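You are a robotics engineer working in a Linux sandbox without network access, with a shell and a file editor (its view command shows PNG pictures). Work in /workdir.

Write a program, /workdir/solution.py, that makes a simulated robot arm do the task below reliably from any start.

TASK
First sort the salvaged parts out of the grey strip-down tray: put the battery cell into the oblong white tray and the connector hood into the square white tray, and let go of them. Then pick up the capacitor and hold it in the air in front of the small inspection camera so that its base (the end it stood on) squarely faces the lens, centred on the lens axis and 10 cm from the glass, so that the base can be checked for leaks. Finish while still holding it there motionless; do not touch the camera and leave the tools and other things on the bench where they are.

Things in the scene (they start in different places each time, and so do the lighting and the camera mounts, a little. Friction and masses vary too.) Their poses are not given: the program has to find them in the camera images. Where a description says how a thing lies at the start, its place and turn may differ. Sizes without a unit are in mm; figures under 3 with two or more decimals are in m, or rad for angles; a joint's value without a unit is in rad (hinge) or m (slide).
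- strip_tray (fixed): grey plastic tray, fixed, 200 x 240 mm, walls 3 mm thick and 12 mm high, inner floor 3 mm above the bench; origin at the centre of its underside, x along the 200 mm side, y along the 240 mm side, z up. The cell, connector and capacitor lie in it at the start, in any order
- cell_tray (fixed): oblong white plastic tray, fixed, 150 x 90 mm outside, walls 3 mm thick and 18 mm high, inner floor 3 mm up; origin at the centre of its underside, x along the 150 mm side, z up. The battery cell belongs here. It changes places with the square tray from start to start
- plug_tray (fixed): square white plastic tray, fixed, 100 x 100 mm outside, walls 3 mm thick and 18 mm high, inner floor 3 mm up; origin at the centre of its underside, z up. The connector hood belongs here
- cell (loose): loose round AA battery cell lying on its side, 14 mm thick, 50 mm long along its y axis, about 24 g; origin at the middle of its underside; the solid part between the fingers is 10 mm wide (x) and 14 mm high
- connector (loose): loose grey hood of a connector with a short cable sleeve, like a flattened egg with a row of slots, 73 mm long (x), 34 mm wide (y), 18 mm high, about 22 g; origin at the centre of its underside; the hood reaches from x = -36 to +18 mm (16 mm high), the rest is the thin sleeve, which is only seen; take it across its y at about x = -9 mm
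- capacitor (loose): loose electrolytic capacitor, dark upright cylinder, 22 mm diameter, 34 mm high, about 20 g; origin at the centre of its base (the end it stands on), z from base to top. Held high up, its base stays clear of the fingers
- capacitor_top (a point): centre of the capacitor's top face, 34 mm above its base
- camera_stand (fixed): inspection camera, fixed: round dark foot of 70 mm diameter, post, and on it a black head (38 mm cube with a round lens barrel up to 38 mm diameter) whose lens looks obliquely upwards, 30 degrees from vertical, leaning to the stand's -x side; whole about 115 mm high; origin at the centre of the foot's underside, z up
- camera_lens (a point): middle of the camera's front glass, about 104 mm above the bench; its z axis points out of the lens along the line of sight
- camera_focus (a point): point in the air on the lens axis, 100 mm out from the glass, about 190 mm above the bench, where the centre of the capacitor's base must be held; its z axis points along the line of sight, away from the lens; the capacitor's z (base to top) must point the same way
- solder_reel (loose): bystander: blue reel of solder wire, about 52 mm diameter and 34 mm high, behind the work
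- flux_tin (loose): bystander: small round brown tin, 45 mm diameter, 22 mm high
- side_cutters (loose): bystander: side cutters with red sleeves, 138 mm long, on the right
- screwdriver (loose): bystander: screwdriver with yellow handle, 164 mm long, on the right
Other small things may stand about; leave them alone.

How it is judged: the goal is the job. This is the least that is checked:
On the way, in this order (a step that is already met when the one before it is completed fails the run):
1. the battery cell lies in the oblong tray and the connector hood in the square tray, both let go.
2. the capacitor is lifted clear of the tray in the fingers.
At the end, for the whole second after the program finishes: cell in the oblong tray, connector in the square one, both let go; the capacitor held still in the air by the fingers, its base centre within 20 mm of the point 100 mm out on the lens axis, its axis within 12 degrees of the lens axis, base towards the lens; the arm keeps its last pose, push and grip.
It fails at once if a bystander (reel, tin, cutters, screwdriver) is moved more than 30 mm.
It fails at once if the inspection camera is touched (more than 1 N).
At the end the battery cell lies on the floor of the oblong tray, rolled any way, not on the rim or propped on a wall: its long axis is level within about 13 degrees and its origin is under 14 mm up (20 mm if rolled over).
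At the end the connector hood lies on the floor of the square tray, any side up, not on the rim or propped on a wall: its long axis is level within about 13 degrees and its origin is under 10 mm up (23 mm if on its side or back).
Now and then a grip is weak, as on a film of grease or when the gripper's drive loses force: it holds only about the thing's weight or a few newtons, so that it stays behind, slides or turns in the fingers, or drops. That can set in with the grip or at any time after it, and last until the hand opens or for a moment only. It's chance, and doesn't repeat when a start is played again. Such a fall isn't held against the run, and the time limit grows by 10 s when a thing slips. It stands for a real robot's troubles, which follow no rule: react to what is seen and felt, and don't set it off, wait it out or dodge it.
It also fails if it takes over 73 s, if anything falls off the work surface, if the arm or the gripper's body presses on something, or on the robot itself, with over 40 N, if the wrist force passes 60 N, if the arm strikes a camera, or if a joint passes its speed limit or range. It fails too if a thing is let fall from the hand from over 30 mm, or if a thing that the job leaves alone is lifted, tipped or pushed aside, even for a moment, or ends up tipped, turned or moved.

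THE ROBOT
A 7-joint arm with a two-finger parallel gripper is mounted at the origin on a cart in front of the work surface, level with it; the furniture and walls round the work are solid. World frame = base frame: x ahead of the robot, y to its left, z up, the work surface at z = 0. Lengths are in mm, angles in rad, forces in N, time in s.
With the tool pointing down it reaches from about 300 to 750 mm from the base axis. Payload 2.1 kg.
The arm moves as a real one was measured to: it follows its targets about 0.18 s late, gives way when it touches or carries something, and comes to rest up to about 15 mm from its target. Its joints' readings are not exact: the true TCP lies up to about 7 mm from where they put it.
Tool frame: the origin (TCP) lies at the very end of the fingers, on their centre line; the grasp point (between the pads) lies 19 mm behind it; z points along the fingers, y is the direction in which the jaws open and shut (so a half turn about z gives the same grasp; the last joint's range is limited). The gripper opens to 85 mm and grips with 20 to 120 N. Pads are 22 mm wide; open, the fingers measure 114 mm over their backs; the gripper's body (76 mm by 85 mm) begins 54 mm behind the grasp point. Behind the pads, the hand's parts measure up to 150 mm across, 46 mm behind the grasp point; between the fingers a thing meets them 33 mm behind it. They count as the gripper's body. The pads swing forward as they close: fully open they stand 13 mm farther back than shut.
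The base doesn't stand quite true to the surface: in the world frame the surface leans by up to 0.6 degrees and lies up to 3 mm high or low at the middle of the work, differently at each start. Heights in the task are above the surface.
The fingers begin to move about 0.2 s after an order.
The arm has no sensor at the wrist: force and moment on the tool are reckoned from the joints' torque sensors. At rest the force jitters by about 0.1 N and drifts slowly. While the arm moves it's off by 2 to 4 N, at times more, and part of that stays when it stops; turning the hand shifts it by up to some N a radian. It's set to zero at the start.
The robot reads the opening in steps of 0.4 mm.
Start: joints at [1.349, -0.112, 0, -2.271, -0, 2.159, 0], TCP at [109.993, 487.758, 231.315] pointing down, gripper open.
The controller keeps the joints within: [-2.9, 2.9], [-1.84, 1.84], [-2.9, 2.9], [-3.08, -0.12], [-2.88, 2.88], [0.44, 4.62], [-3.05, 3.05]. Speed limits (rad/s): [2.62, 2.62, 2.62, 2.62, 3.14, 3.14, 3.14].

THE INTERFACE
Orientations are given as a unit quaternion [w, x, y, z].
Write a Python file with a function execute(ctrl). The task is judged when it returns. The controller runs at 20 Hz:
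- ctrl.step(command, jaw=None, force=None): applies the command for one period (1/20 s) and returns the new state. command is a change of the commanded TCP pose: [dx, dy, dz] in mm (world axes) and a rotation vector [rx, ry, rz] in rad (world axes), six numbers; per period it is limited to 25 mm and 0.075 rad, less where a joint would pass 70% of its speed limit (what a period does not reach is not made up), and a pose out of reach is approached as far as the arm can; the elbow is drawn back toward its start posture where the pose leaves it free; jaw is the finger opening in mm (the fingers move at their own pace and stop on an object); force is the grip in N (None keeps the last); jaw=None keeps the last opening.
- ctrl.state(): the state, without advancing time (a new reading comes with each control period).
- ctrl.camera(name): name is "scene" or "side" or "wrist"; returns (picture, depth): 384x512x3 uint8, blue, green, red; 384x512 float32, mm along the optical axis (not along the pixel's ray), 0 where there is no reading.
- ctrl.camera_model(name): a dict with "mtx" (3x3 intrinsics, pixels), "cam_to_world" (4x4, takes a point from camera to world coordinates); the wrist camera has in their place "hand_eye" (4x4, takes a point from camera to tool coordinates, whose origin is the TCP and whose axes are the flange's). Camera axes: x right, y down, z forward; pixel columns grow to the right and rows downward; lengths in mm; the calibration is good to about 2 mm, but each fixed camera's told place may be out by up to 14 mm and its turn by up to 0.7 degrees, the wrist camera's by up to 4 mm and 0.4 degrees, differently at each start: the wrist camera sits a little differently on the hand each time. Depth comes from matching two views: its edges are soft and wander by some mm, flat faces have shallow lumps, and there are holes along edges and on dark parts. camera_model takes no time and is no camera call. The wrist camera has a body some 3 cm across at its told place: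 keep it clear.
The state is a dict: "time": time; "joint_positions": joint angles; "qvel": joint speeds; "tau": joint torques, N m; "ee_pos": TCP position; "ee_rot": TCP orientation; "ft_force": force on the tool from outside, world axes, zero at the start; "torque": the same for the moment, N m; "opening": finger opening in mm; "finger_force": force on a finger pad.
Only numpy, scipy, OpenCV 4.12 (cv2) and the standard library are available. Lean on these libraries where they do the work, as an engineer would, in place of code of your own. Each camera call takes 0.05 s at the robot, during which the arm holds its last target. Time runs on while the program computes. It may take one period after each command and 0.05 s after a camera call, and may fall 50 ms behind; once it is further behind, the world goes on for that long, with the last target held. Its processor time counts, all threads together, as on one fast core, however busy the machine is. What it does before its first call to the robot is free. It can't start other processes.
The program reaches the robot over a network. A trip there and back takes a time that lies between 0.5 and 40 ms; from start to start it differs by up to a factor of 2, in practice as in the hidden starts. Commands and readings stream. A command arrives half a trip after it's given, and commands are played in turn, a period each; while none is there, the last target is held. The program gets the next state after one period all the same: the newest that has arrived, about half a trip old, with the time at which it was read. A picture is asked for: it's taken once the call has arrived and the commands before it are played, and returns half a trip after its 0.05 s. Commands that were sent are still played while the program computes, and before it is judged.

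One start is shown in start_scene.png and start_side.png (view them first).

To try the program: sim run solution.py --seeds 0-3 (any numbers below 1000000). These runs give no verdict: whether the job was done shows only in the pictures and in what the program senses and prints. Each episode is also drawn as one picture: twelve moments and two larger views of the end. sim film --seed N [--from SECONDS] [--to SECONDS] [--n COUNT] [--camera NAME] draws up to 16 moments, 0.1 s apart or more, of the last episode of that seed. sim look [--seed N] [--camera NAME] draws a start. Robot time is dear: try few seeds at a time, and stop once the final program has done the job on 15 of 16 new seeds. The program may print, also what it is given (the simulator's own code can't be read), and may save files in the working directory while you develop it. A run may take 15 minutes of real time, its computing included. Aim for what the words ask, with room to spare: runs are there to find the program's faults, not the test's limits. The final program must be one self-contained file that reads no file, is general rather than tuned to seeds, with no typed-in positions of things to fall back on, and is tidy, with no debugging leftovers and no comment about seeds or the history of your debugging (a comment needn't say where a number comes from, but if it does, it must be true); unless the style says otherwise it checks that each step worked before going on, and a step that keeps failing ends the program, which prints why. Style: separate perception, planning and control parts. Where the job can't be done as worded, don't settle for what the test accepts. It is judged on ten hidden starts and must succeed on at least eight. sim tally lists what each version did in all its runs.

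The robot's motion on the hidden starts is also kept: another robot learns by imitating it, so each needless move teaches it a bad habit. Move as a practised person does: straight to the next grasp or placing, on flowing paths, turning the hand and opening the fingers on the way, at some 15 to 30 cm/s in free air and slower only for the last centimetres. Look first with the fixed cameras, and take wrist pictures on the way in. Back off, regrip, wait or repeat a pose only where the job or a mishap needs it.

```bash
cd /workdir; ls -la; sim --help; nproc; python3 -c "import numpy,scipy,cv2,sys;print(sys.version,numpy.__version__,scipy.__version__,cv2.__version__)"
```

View /workdir/start_scene.png

View /workdir/start_side.png

```text
total 564
drwxr-xr-x  3 agent agent   4096 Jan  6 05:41 .
drwxr-xr-x 23 root  root    4096 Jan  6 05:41 ..
drwxr-xr-x  2 agent agent   4096 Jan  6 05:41 pics
-rw-r--r--  1 agent agent 286558 Jan  1  1970 start_scene.png
-rw-r--r--  1 agent agent 276976 Jan  1  1970 start_side.png
usage: sim [-h] {run,look,film,tally} ...

positional arguments:
  {run,look,film,tally}

options:
  -h, --help            show this help message and exit
4
3.13.15 (main, Aug  5 2026, 12:25:43) [GCC 15.3.0] 2.3.5 1.16.1 4.12.0
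```

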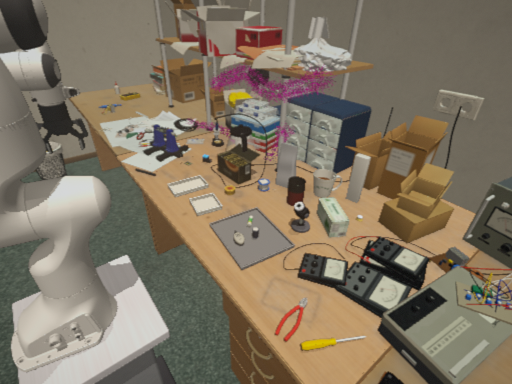

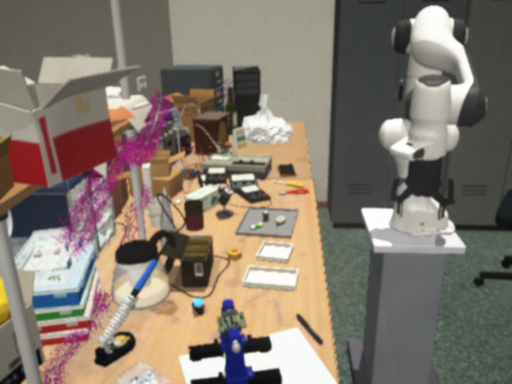

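```bash
cd /workdir; for c in run look film tally; do sim $c --help; done; ls pics; sim tally
```

```text
usage: sim run [-h] [--seeds SEEDS] [--film] program

positional arguments:
  program

options:
  -h, --help     show this help message and exit
  --seeds SEEDS
  --film
usage: sim look [-h] [--seed SEED] [--camera CAMERA]

options:
  -h, --help       show this help message and exit
  --seed SEED
  --camera CAMERA
usage: sim film [-h] [--seed SEED] [--from START] [--to STOP] [--n N]
                [--camera CAMERA]

options:
  -h, --help       show this help message and exit
  --seed SEED
  --from START
  --to STOP
  --n N
  --camera CAMERA
usage: sim tally [-h] [program]

positional arguments:
  program

options:
  -h, --help  show this help message and exit
no runs yet
```

```bash
cd /workdir; mkdir -p data; cat > probe.py <<'E'
import numpy as np, pickle, time, os
def execute(ctrl):
    d={'state':ctrl.state()}
    for n in ('scene','side','wrist'):
        d[n]=ctrl.camera(n); d[n+'_m']=ctrl.camera_model(n)
    print(d['state']); 
    for n in ('scene','side','wrist'): print(n,d[n+'_m'])
    k=len([f for f in os.listdir('data') if f.startswith('p')])
    pickle.dump(d,open(f'data/p{int(time.time()*1000)}.pkl','wb'))
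E
time sim run probe.py --seeds 0-3; ls data pics
```

```text
seed 0: ran (1.47 s)
  peaks (forces smoothed over 0.04 s; joint_speed as a share of its limit): {'wrist_N': 0.04, 'joint_speed': 0.0}
  printed:
    {'time': 0.0, 'joint_positions': array([ 1.34899778e+00, -1.09069202e-01,  4.26130586e-06, -2.27038381e+00,
            4.53558235e-08,  2.15909846e+00,  3.97359794e-06]), 'qvel': array([-1.06349397e-03, -5.13546782e-04, -1.25307318e-03, -1.25203177e-05,
            4.55475320e-04,  1.19718203e-03,  3.03623451e-04]), 'tau': array([-4.99187916e-02, -2.72911377e+01, -1.36666315e-01,  2.29681686e+01,
            6.59395040e-01,  2.43001738e+00,  1.03872109e-02]), 'ee_pos': array([109.96740285, 487.65101717, 230.22915643]), 'ee_rot': array([ 6.92169087e-04,  7.81019443e-01,  6.24505726e-01, -8.65292341e-04]), 'ft_force': array([0., 0., 0.]), 'torque': array([-0.00157278, -0.00101733, -0.00236571]), 'finger_force': 0.0, 'opening': 85.46999999999998}
    scene {'mtx': array([[289.78924524,   0.        , 252.86327763],
           [  0.        , 289.78924524, 189.66163002],
           [  0.        ,   0.        ,   1.        ]]), 'cam_to_world': array([[ 7.88289851e-01, -3.49466777e-01,  5.06430729e-01,
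             7.24718491e+01],
           [-6.14162662e-01, -3.96775218e-01,  6.82183004e-01,
            -6.23381411e+02],
           [-3.74611325e-02, -8.48788783e-01, -5.27403323e-01,
             6.48914401e+02],
           [ 0.00000000e+00,  0.00000000e+00,  0.00000000e+00,
             1.00000000e+00]])}
    side {'mtx': array([[459.54668683,   0.        , 252.42558946],
           [  0.        , 459.54668683, 189.92583492],
           [  0.        ,   0.        ,   1.        ]]), 'cam_to_world': array([[-9.95007508e-01, -2.83726390e-02,  9.56820343e-02,
             4.09839811e+02],
           [-9.94768034e-02,  3.59065735e-01, -9.27995778e-01,
             1.58889605e+03],
           [-8.02645072e-03, -9.32880910e-01, -3.60095522e-01,
             7.23022523e+02],
           [ 0.00000000e+00,  0.00000000e+00,  0.00000000e+00,
             1.00000000e+00]])}
    wrist {'mtx': array([[309.59653373,   0.        , 259.07647673],
           [  0.        , 309.59653373, 196.33619749],
           [  0.        ,   0.        ,   1.        ]]), 'hand_eye': array([[-9.58755704e-04,  9.62984788e-01,  2.69554035e-01,
            -6.81784122e+01],
           [-9.99999453e-01, -1.03565457e-03,  1.43067465e-04,
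             2.42672810e+01],
           [ 4.16936660e-04, -2.69553751e-01,  9.62985255e-01,
            -1.42416400e+02],
           [ 0.00000000e+00,  0.00000000e+00,  0.00000000e+00,
             1.00000000e+00]])}
seed 1: ran (1.48 s)
  peaks (forces smoothed over 0.04 s; joint_speed as a share of its limit): {'wrist_N': 0.03, 'joint_speed': 0.0}
  printed:
    {'time': 0.0, 'joint_positions': array([ 1.34900056e+00, -1.09069008e-01,  5.64600364e-07, -2.27038570e+00,
            6.57180597e-07,  2.15910784e+00, -1.03744549e-06]), 'qvel': array([-0.00088226, -0.00040804,  0.00078505,  0.00051086,  0.00053359,
            0.00053138,  0.00080887]), 'tau': array([-2.29589926e-01, -2.70779967e+01, -3.31025712e-01,  2.30499236e+01,
            6.70778925e-01,  2.45054657e+00,  9.98397529e-03]), 'ee_pos': array([109.96808218, 487.65271412, 230.22902259]), 'ee_rot': array([ 6.89534714e-04,  7.81018265e-01,  6.24507206e-01, -8.62732346e-04]), 'ft_force': array([0., 0., 0.]), 'torque': array([ 0.0023345 , -0.00534124,  0.00158026]), 'finger_force': 0.0, 'opening': 85.46999999999998}
    scene {'mtx': array([[289.78924524,   0.        , 252.86327763],
           [  0.        , 289.78924524, 189.66163002],
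           [  0.        ,   0.        ,   1.        ]]), 'cam_to_world': array([[ 7.92105704e-01, -3.31772247e-01,  5.12343371e-01,
             9.73477667e+01],
           [-6.10297523e-01, -4.16361725e-01,  6.73928666e-01,
            -5.98683774e+02],
           [-1.02706584e-02, -8.46504631e-01, -5.32282278e-01,
             6.49138093e+02],
           [ 0.00000000e+00,  0.00000000e+00,  0.00000000e+00,
             1.00000000e+00]])}
    side {'mtx': array([[459.54668683,   0.        , 252.42558946],
           [  0.        , 459.54668683, 189.92583492],
           [  0.        ,   0.        ,   1.        ]]), 'cam_to_world': array([[-9.96487671e-01, -3.40786678e-02,  7.64916104e-02,
             4.33619525e+02],
           [-8.36528200e-02,  3.63533454e-01, -9.27817673e-01,
             1.59746028e+03],
           [ 3.81153095e-03, -9.30957610e-01, -3.65107381e-01,
             7.36162409e+02],
           [ 0.00000000e+00,  0.00000000e+00,  0.00000000e+00,
             1.00000000e+00]])}
    wrist {'mtx': array([[309.59653373,   0.        , 259.07647673],
           [  0.        , 309.59653373, 196.33619749],
           [  0.        ,   0.        ,   1.        ]]), 'hand_eye': array([[-9.58755704e-04,  9.62984788e-01,  2.69554035e-01,
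            -6.81786069e+01],
           [-9.99999453e-01, -1.03565457e-03,  1.43067465e-04,
             2.42680188e+01],
           [ 4.16936660e-04, -2.69553751e-01,  9.62985255e-01,
            -1.42421687e+02],
           [ 0.00000000e+00,  0.00000000e+00,  0.00000000e+00,
             1.00000000e+00]])}
seed 2: ran (1.48 s)
  peaks (forces smoothed over 0.04 s; joint_speed as a share of its limit): {'wrist_N': 0.03, 'joint_speed': 0.0}
  printed:
    {'time': 0.0, 'joint_positions': array([ 1.34900399e+00, -1.09065851e-01,  2.06786859e-06, -2.27038425e+00,
           -2.09913449e-06,  2.15910802e+00,  6.01328398e-07]), 'qvel': array([ 0.0006592 ,  0.00050064,  0.00075694, -0.00070921,  0.00042912,
            0.00053752,  0.00046457]), 'tau': array([-6.41935839e-03, -2.73358634e+01, -1.00028367e-01,  2.29521693e+01,
            6.62246469e-01,  2.42704178e+00, -1.87625800e-03]), 'ee_pos': array([109.96626883, 487.65347926, 230.22811895]), 'ee_rot': array([ 6.90969464e-04,  7.81016759e-01,  6.24509087e-01, -8.62555424e-04]), 'ft_force': array([0., 0., 0.]), 'torque': array([ 0.00058794,  0.0030673 , -0.00167057]), 'finger_force': 0.0, 'opening': 85.46999999999998}
    scene {'mtx': array([[289.78924524,   0.        , 252.86327763],
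           [  0.        , 289.78924524, 189.66163002],
           [  0.        ,   0.        ,   1.        ]]), 'cam_to_world': array([[ 7.95889798e-01, -3.22767927e-01,  5.12230705e-01,
             6.39890314e+01],
           [-6.05433429e-01, -4.19919519e-01,  6.76104992e-01,
            -6.18105178e+02],
           [-3.12933562e-03, -8.48226658e-01, -5.29624153e-01,
             6.44422914e+02],
           [ 0.00000000e+00,  0.00000000e+00,  0.00000000e+00,
             1.00000000e+00]])}
    side {'mtx': array([[459.54668683,   0.        , 252.42558946],
           [  0.        , 459.54668683, 189.92583492],
           [  0.        ,   0.        ,   1.        ]]), 'cam_to_world': array([[-9.94740519e-01, -8.47804225e-03,  1.02075572e-01,
             4.33517505e+02],
           [-9.78696613e-02,  3.72632038e-01, -9.22803822e-01,
             1.59181753e+03],
           [-3.02130585e-02, -9.27940454e-01, -3.71501930e-01,
             7.42264912e+02],
           [ 0.00000000e+00,  0.00000000e+00,  0.00000000e+00,
             1.00000000e+00]])}
    wrist {'mtx': array([[309.59653373,   0.        , 259.07647673],
           [  0.        , 309.59653373, 196.33619749],
           [  0.        ,   0.        ,   1.        ]]), 'hand_eye': array([[-9.58755704e-04,  9.62984788e-01,  2.69554035e-01,
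            -6.81719203e+01],
           [-9.99999453e-01, -1.03565457e-03,  1.43067465e-04,
             2.42682081e+01],
           [ 4.16936660e-04, -2.69553751e-01,  9.62985255e-01,
            -1.42428218e+02],
           [ 0.00000000e+00,  0.00000000e+00,  0.00000000e+00,
             1.00000000e+00]])}
seed 3: ran (1.49 s)
  peaks (forces smoothed over 0.04 s; joint_speed as a share of its limit): {'wrist_N': 0.04, 'joint_speed': 0.0}
  printed:
    {'time': 0.0, 'joint_positions': array([ 1.34900155e+00, -1.09066815e-01, -5.98515778e-07, -2.27038393e+00,
            4.22137743e-06,  2.15910378e+00,  1.36999618e-06]), 'qvel': array([-3.23167511e-05,  1.16475940e-03, -2.57958974e-04, -4.32589031e-04,
           -4.42400018e-05, -9.88557789e-04, -5.16897218e-04]), 'tau': array([ 2.41510013e-01, -2.72742482e+01,  1.64150716e-01,  2.29604055e+01,
            6.65913465e-01,  2.43768032e+00,  1.22722631e-02]), 'ee_pos': array([109.96737624, 487.65224863, 230.22837306]), 'ee_rot': array([ 6.89727926e-04,  7.81019686e-01,  6.24505425e-01, -8.65445471e-04]), 'ft_force': array([0., 0., 0.]), 'torque': array([-0.00155371, -0.00215994, -0.00330293]), 'finger_force': 0.0, 'opening': 85.46999999999998}
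    scene {'mtx': array([[289.78924524,   0.        , 252.86327763],
           [  0.        , 289.78924524, 189.66163002],
           [  0.        ,   0.        ,   1.        ]]), 'cam_to_world': array([[ 8.15442913e-01, -2.81211082e-01,  5.05937924e-01,
             7.08315083e+01],
           [-5.77957290e-01, -4.43740772e-01,  6.84879185e-01,
            -6.02002821e+02],
           [ 3.19096684e-02, -8.50890389e-01, -5.24373263e-01,
             6.46164676e+02],
           [ 0.00000000e+00,  0.00000000e+00,  0.00000000e+00,
             1.00000000e+00]])}
    side {'mtx': array([[459.54668683,   0.        , 252.42558946],
           [  0.        , 459.54668683, 189.92583492],
           [  0.        ,   0.        ,   1.        ]]), 'cam_to_world': array([[-9.92765557e-01, -5.61480181e-02,  1.06131751e-01,
             4.01903072e+02],
           [-1.19227329e-01,  3.56521023e-01, -9.26648587e-01,
             1.59594568e+03],
           [ 1.41912814e-02, -9.32598606e-01, -3.60636170e-01,
             7.30902538e+02],
           [ 0.00000000e+00,  0.00000000e+00,  0.00000000e+00,
             1.00000000e+00]])}
    wrist {'mtx': array([[309.59653373,   0.        , 259.07647673],
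           [  0.        , 309.59653373, 196.33619749],
           [  0.        ,   0.        ,   1.        ]]), 'hand_eye': array([[-9.58755704e-04,  9.62984788e-01,  2.69554035e-01,
            -6.81762939e+01],
           [-9.99999453e-01, -1.03565457e-03,  1.43067465e-04,
             2.42675171e+01],
           [ 4.16936660e-04, -2.69553751e-01,  9.62985255e-01,
            -1.42419654e+02],
           [ 0.00000000e+00,  0.00000000e+00,  0.00000000e+00,
             1.00000000e+00]])}
4 run
data:
p1799214150150.pkl
p1799214150214.pkl
p1799214150386.pkl
p1799214150616.pkl

pics:

real	0m11.310s
user	0m0.051s
sys	0m0.009s
```

```bash
cd /workdir; cat > view.py <<'E'
import pickle,glob,numpy as np,cv2
def cloud(d,n):
    img,dep=d[n];m=d[n+'_m'];K=m['mtx'];T=m['cam_to_world']
    v,u=np.mgrid[:384,:512]
    P=np.stack([(u-K[0,2])/K[0,0]*dep,(v-K[1,2])/K[1,1]*dep,dep],-1)@T[:3,:3].T+T[:3,3]
    return P,dep>0,img
rows=[]
for f in sorted(glob.glob('data/p*.pkl')):
    d=pickle.load(open(f,'rb'))
    img,dep=d['scene']
    P,ok,_=cloud(d,'scene')
    h=cv2.applyColorMap(np.clip((P[...,2]+20)*255/150,0,255).astype(np.uint8),cv2.COLORMAP_TURBO);h[~ok]=0
    c=lambda a:cv2.resize(a[150:290,140:360],None,fx=4,fy=4,interpolation=cv2.INTER_NEAREST)
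    rows.append(np.hstack([c(img),c(h)]))
cv2.imwrite('v.png',np.vstack(rows[:2]));cv2.imwrite('v2.png',np.vstack(rows[2:]))
rows=[]
for f in sorted(glob.glob('data/p*.pkl')):
    d=pickle.load(open(f,'rb'))
    img,dep=d['side']
    P,ok,_=cloud(d,'side')
    h=cv2.applyColorMap(np.clip((P[...,2]+20)*255/150,0,255).astype(np.uint8),cv2.COLORMAP_TURBO);h[~ok]=0
    c=lambda a:cv2.resize(a[170:310,150:370],None,fx=4,fy=4,interpolation=cv2.INTER_NEAREST)
    rows.append(np.hstack([c(img),c(h)]))
cv2.imwrite('v3.png',np.vstack(rows[:2]));cv2.imwrite('v4.png',d['wrist'][0])
E
python3 view.py; ls pics /workdir
```

View /workdir/v.png

View /workdir/v2.png

View /workdir/v3.png

View /workdir/v4.png

```text
/workdir:
data
pics
probe.py
start_scene.png
start_side.png
v.png
v2.png
v3.png
v4.png
view.py

pics:
```

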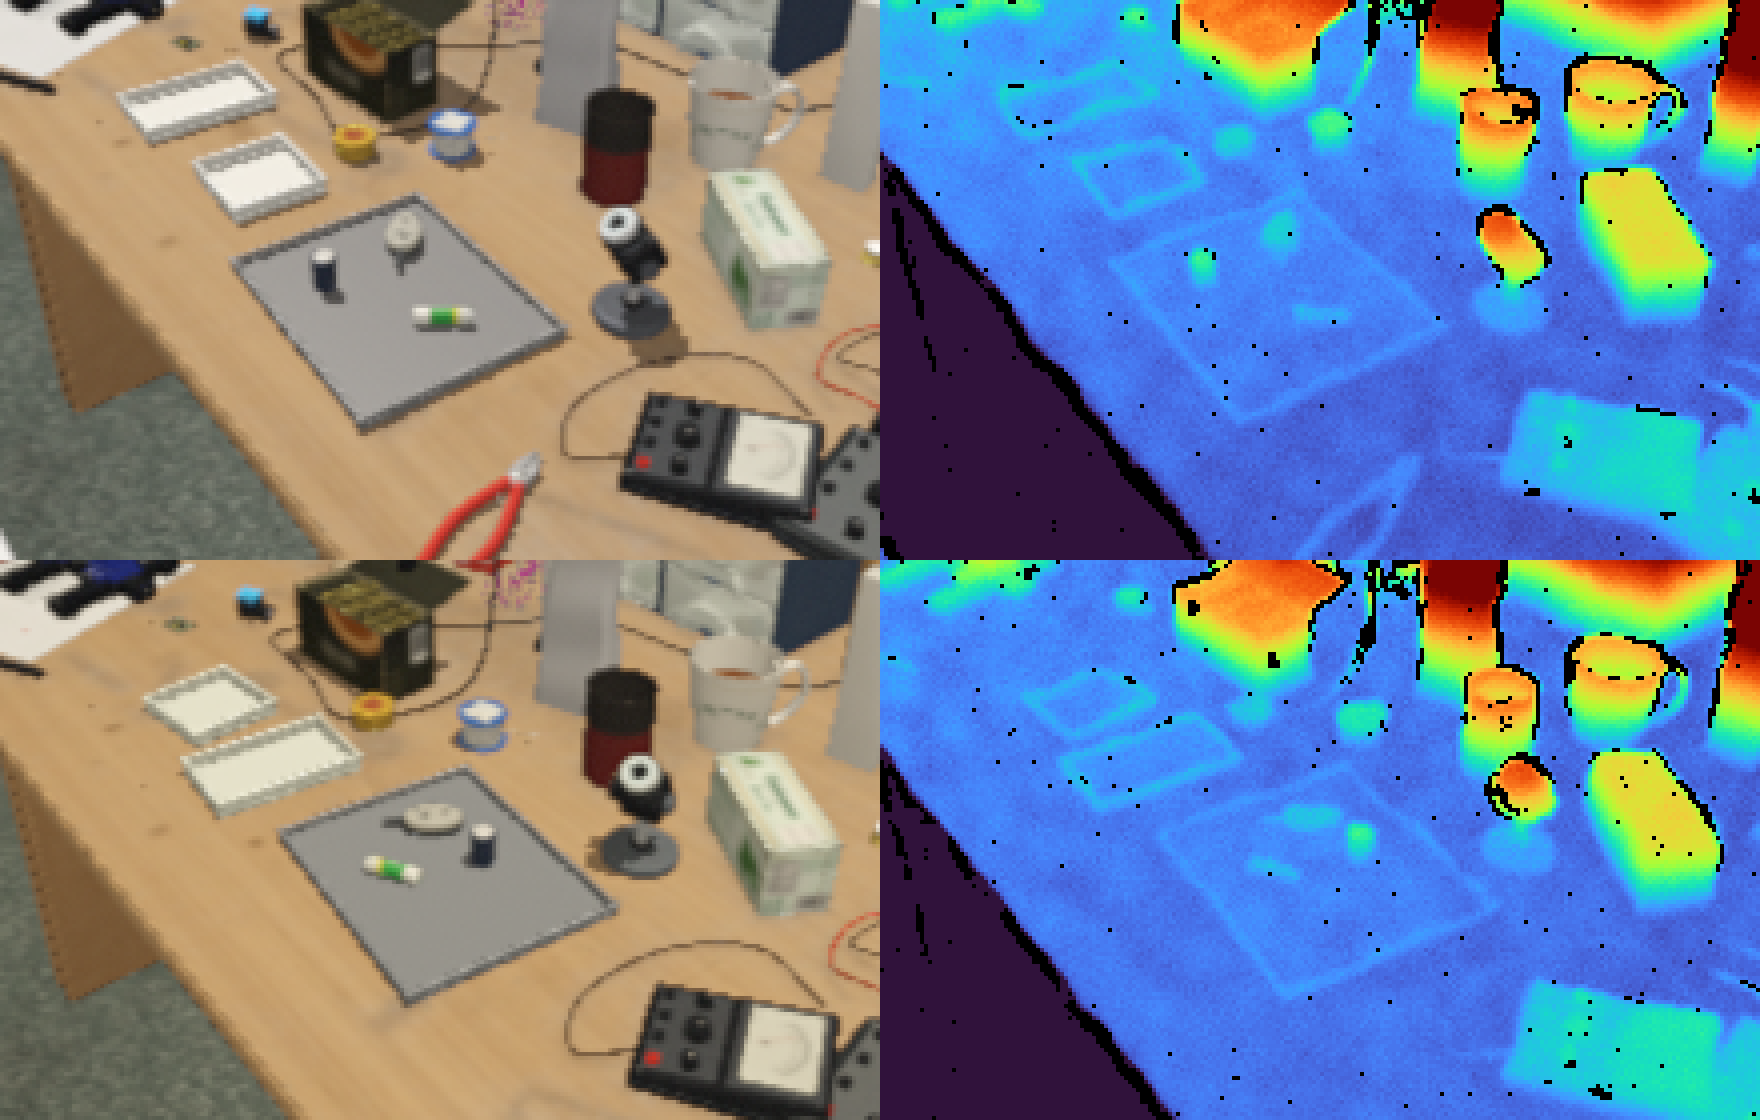

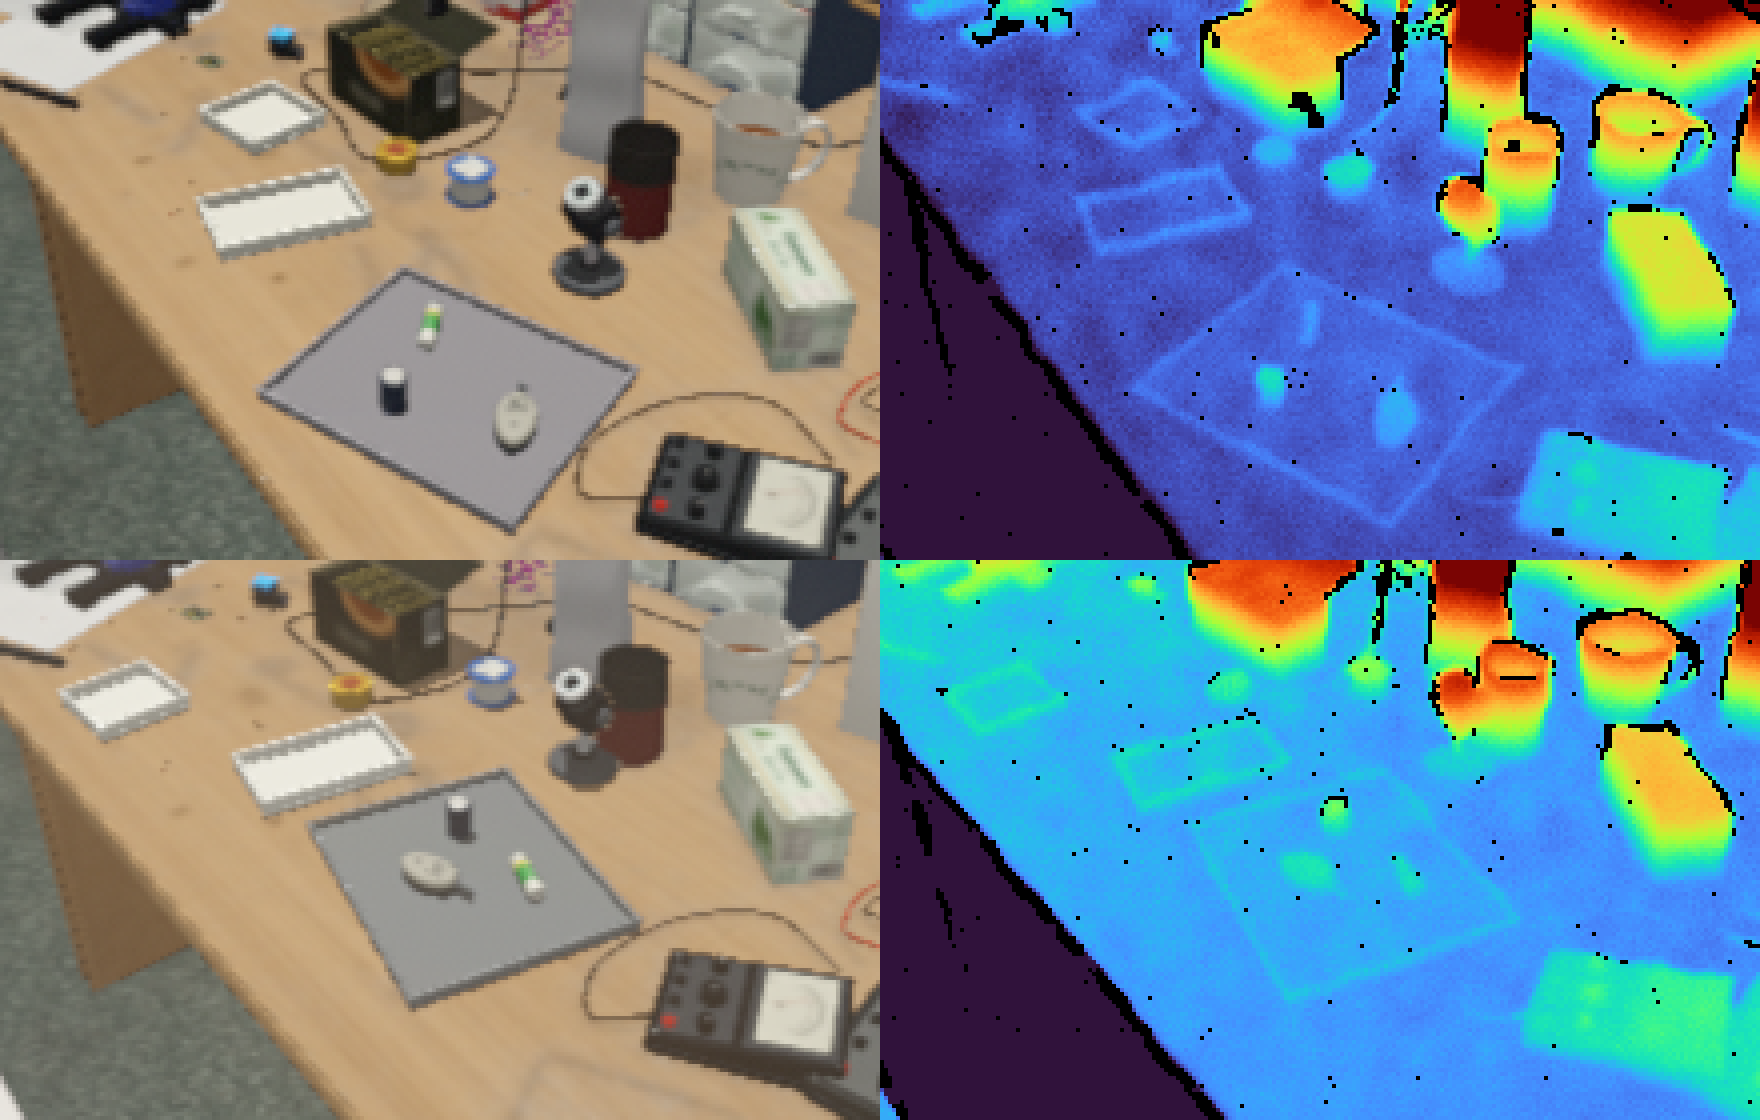

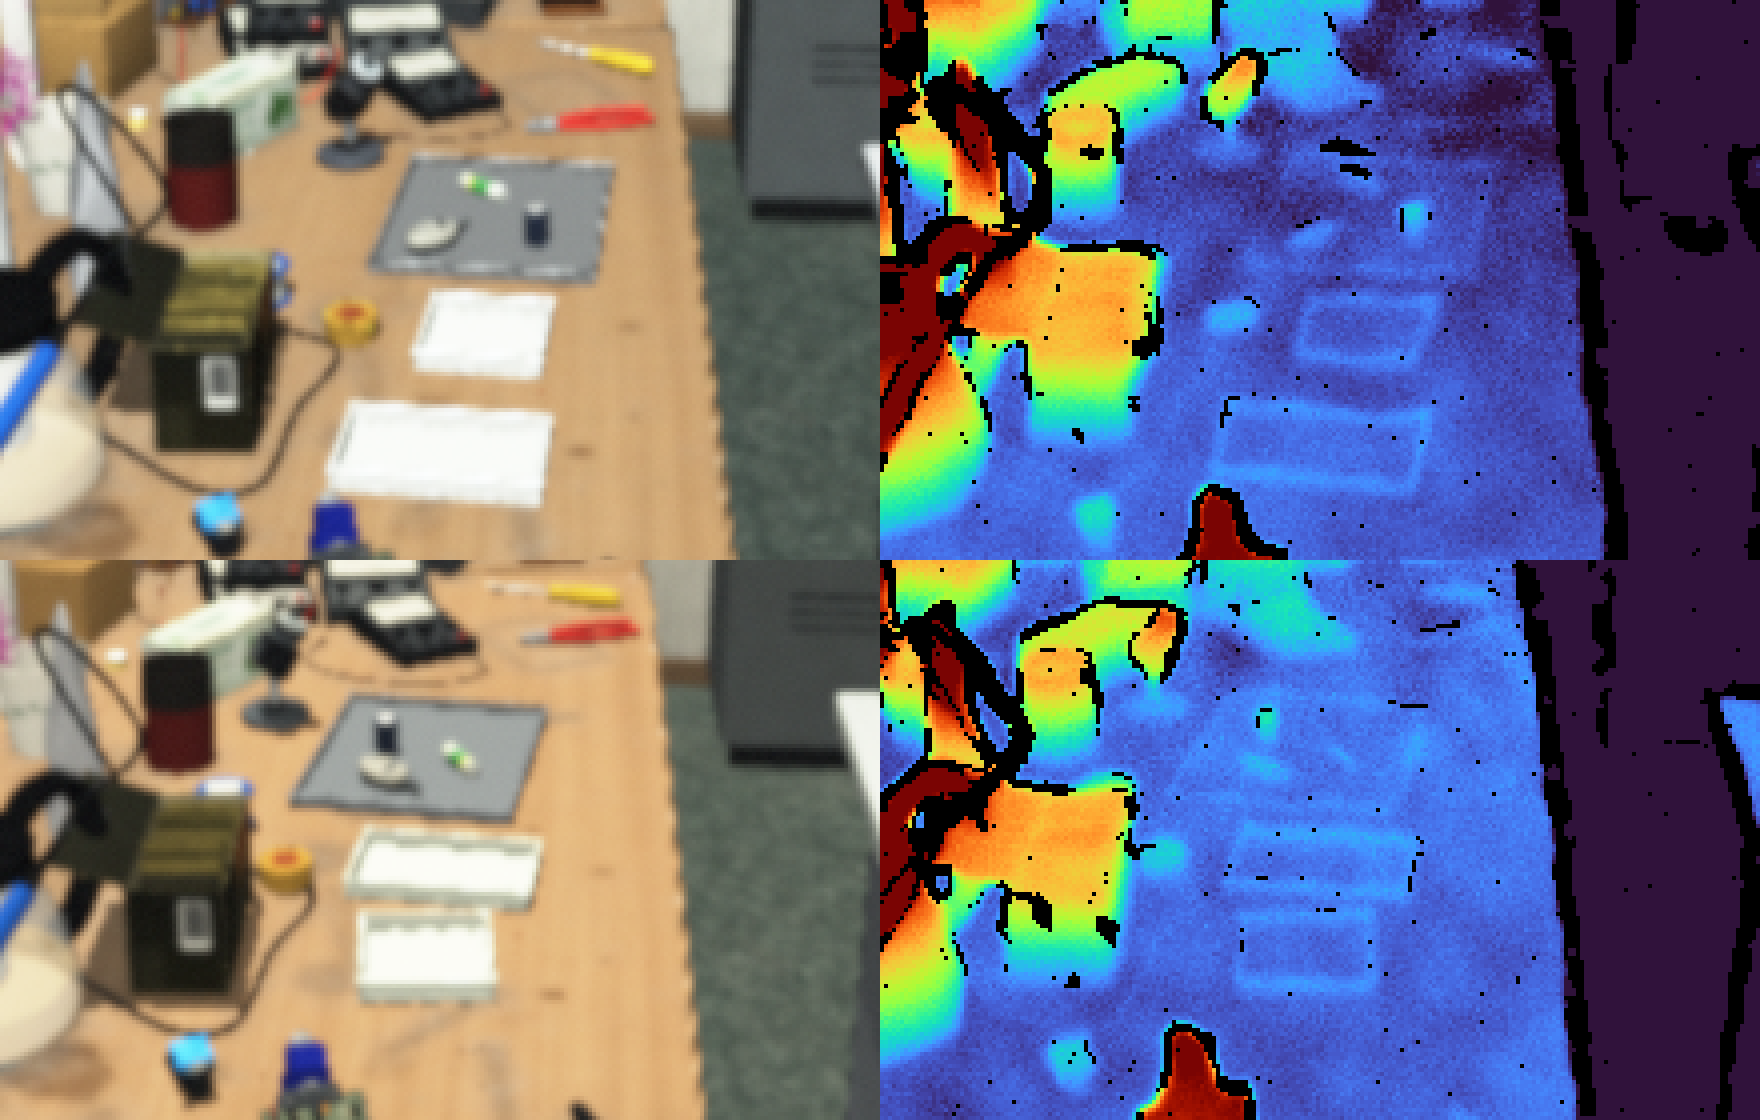

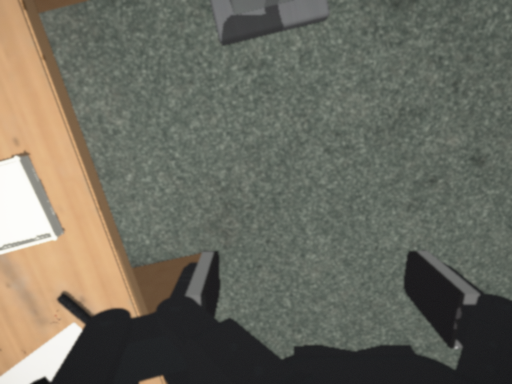

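```bash
cd /workdir; sed -i '/print/d' probe.py; sim run probe.py --seeds 4-11 | grep -c ran; cat > view2.py <<'E'
import pickle,glob,numpy as np,cv2
from view import cloud
tiles=[]
for f in sorted(glob.glob('data/p*.pkl')):
    d=pickle.load(open(f,'rb'))
    img,dep=d['scene']; m=d['scene_m'];K=m['mtx'];T=m['cam_to_world']
    X,Y=np.meshgrid(np.arange(900,200,-2.),np.arange(550,-400,-2.),indexing='ij')
    Pw=np.stack([X,Y,0*X],-1); pc=(Pw-T[:3,3])@T[:3,:3]
    u=pc[...,0]/pc[...,2]*K[0,0]+K[0,2]; v=pc[...,1]/pc[...,2]*K[1,1]+K[1,2]
    o=cv2.remap(img,u.astype('f4'),v.astype('f4'),cv2.INTER_LINEAR)
    for x in range(300,900,100): cv2.line(o,(0,(900-x)//2),(8,(900-x)//2),(255,0,0));cv2.putText(o,str(x),(8,(900-x)//2),0,.35,(255,0,0))
    for y in range(-300,600,100): cv2.line(o,((550-y)//2,340),((550-y)//2,350),(255,255,0));cv2.putText(o,str(y),((550-y)//2,340),0,.35,(255,255,0))
    tiles.append(o)
cv2.imwrite('v.png',np.vstack([np.hstack(tiles[i:i+4]) for i in (0,4,8)]))
E
python3 view2.py
```

View /workdir/v.png

```text
8
```

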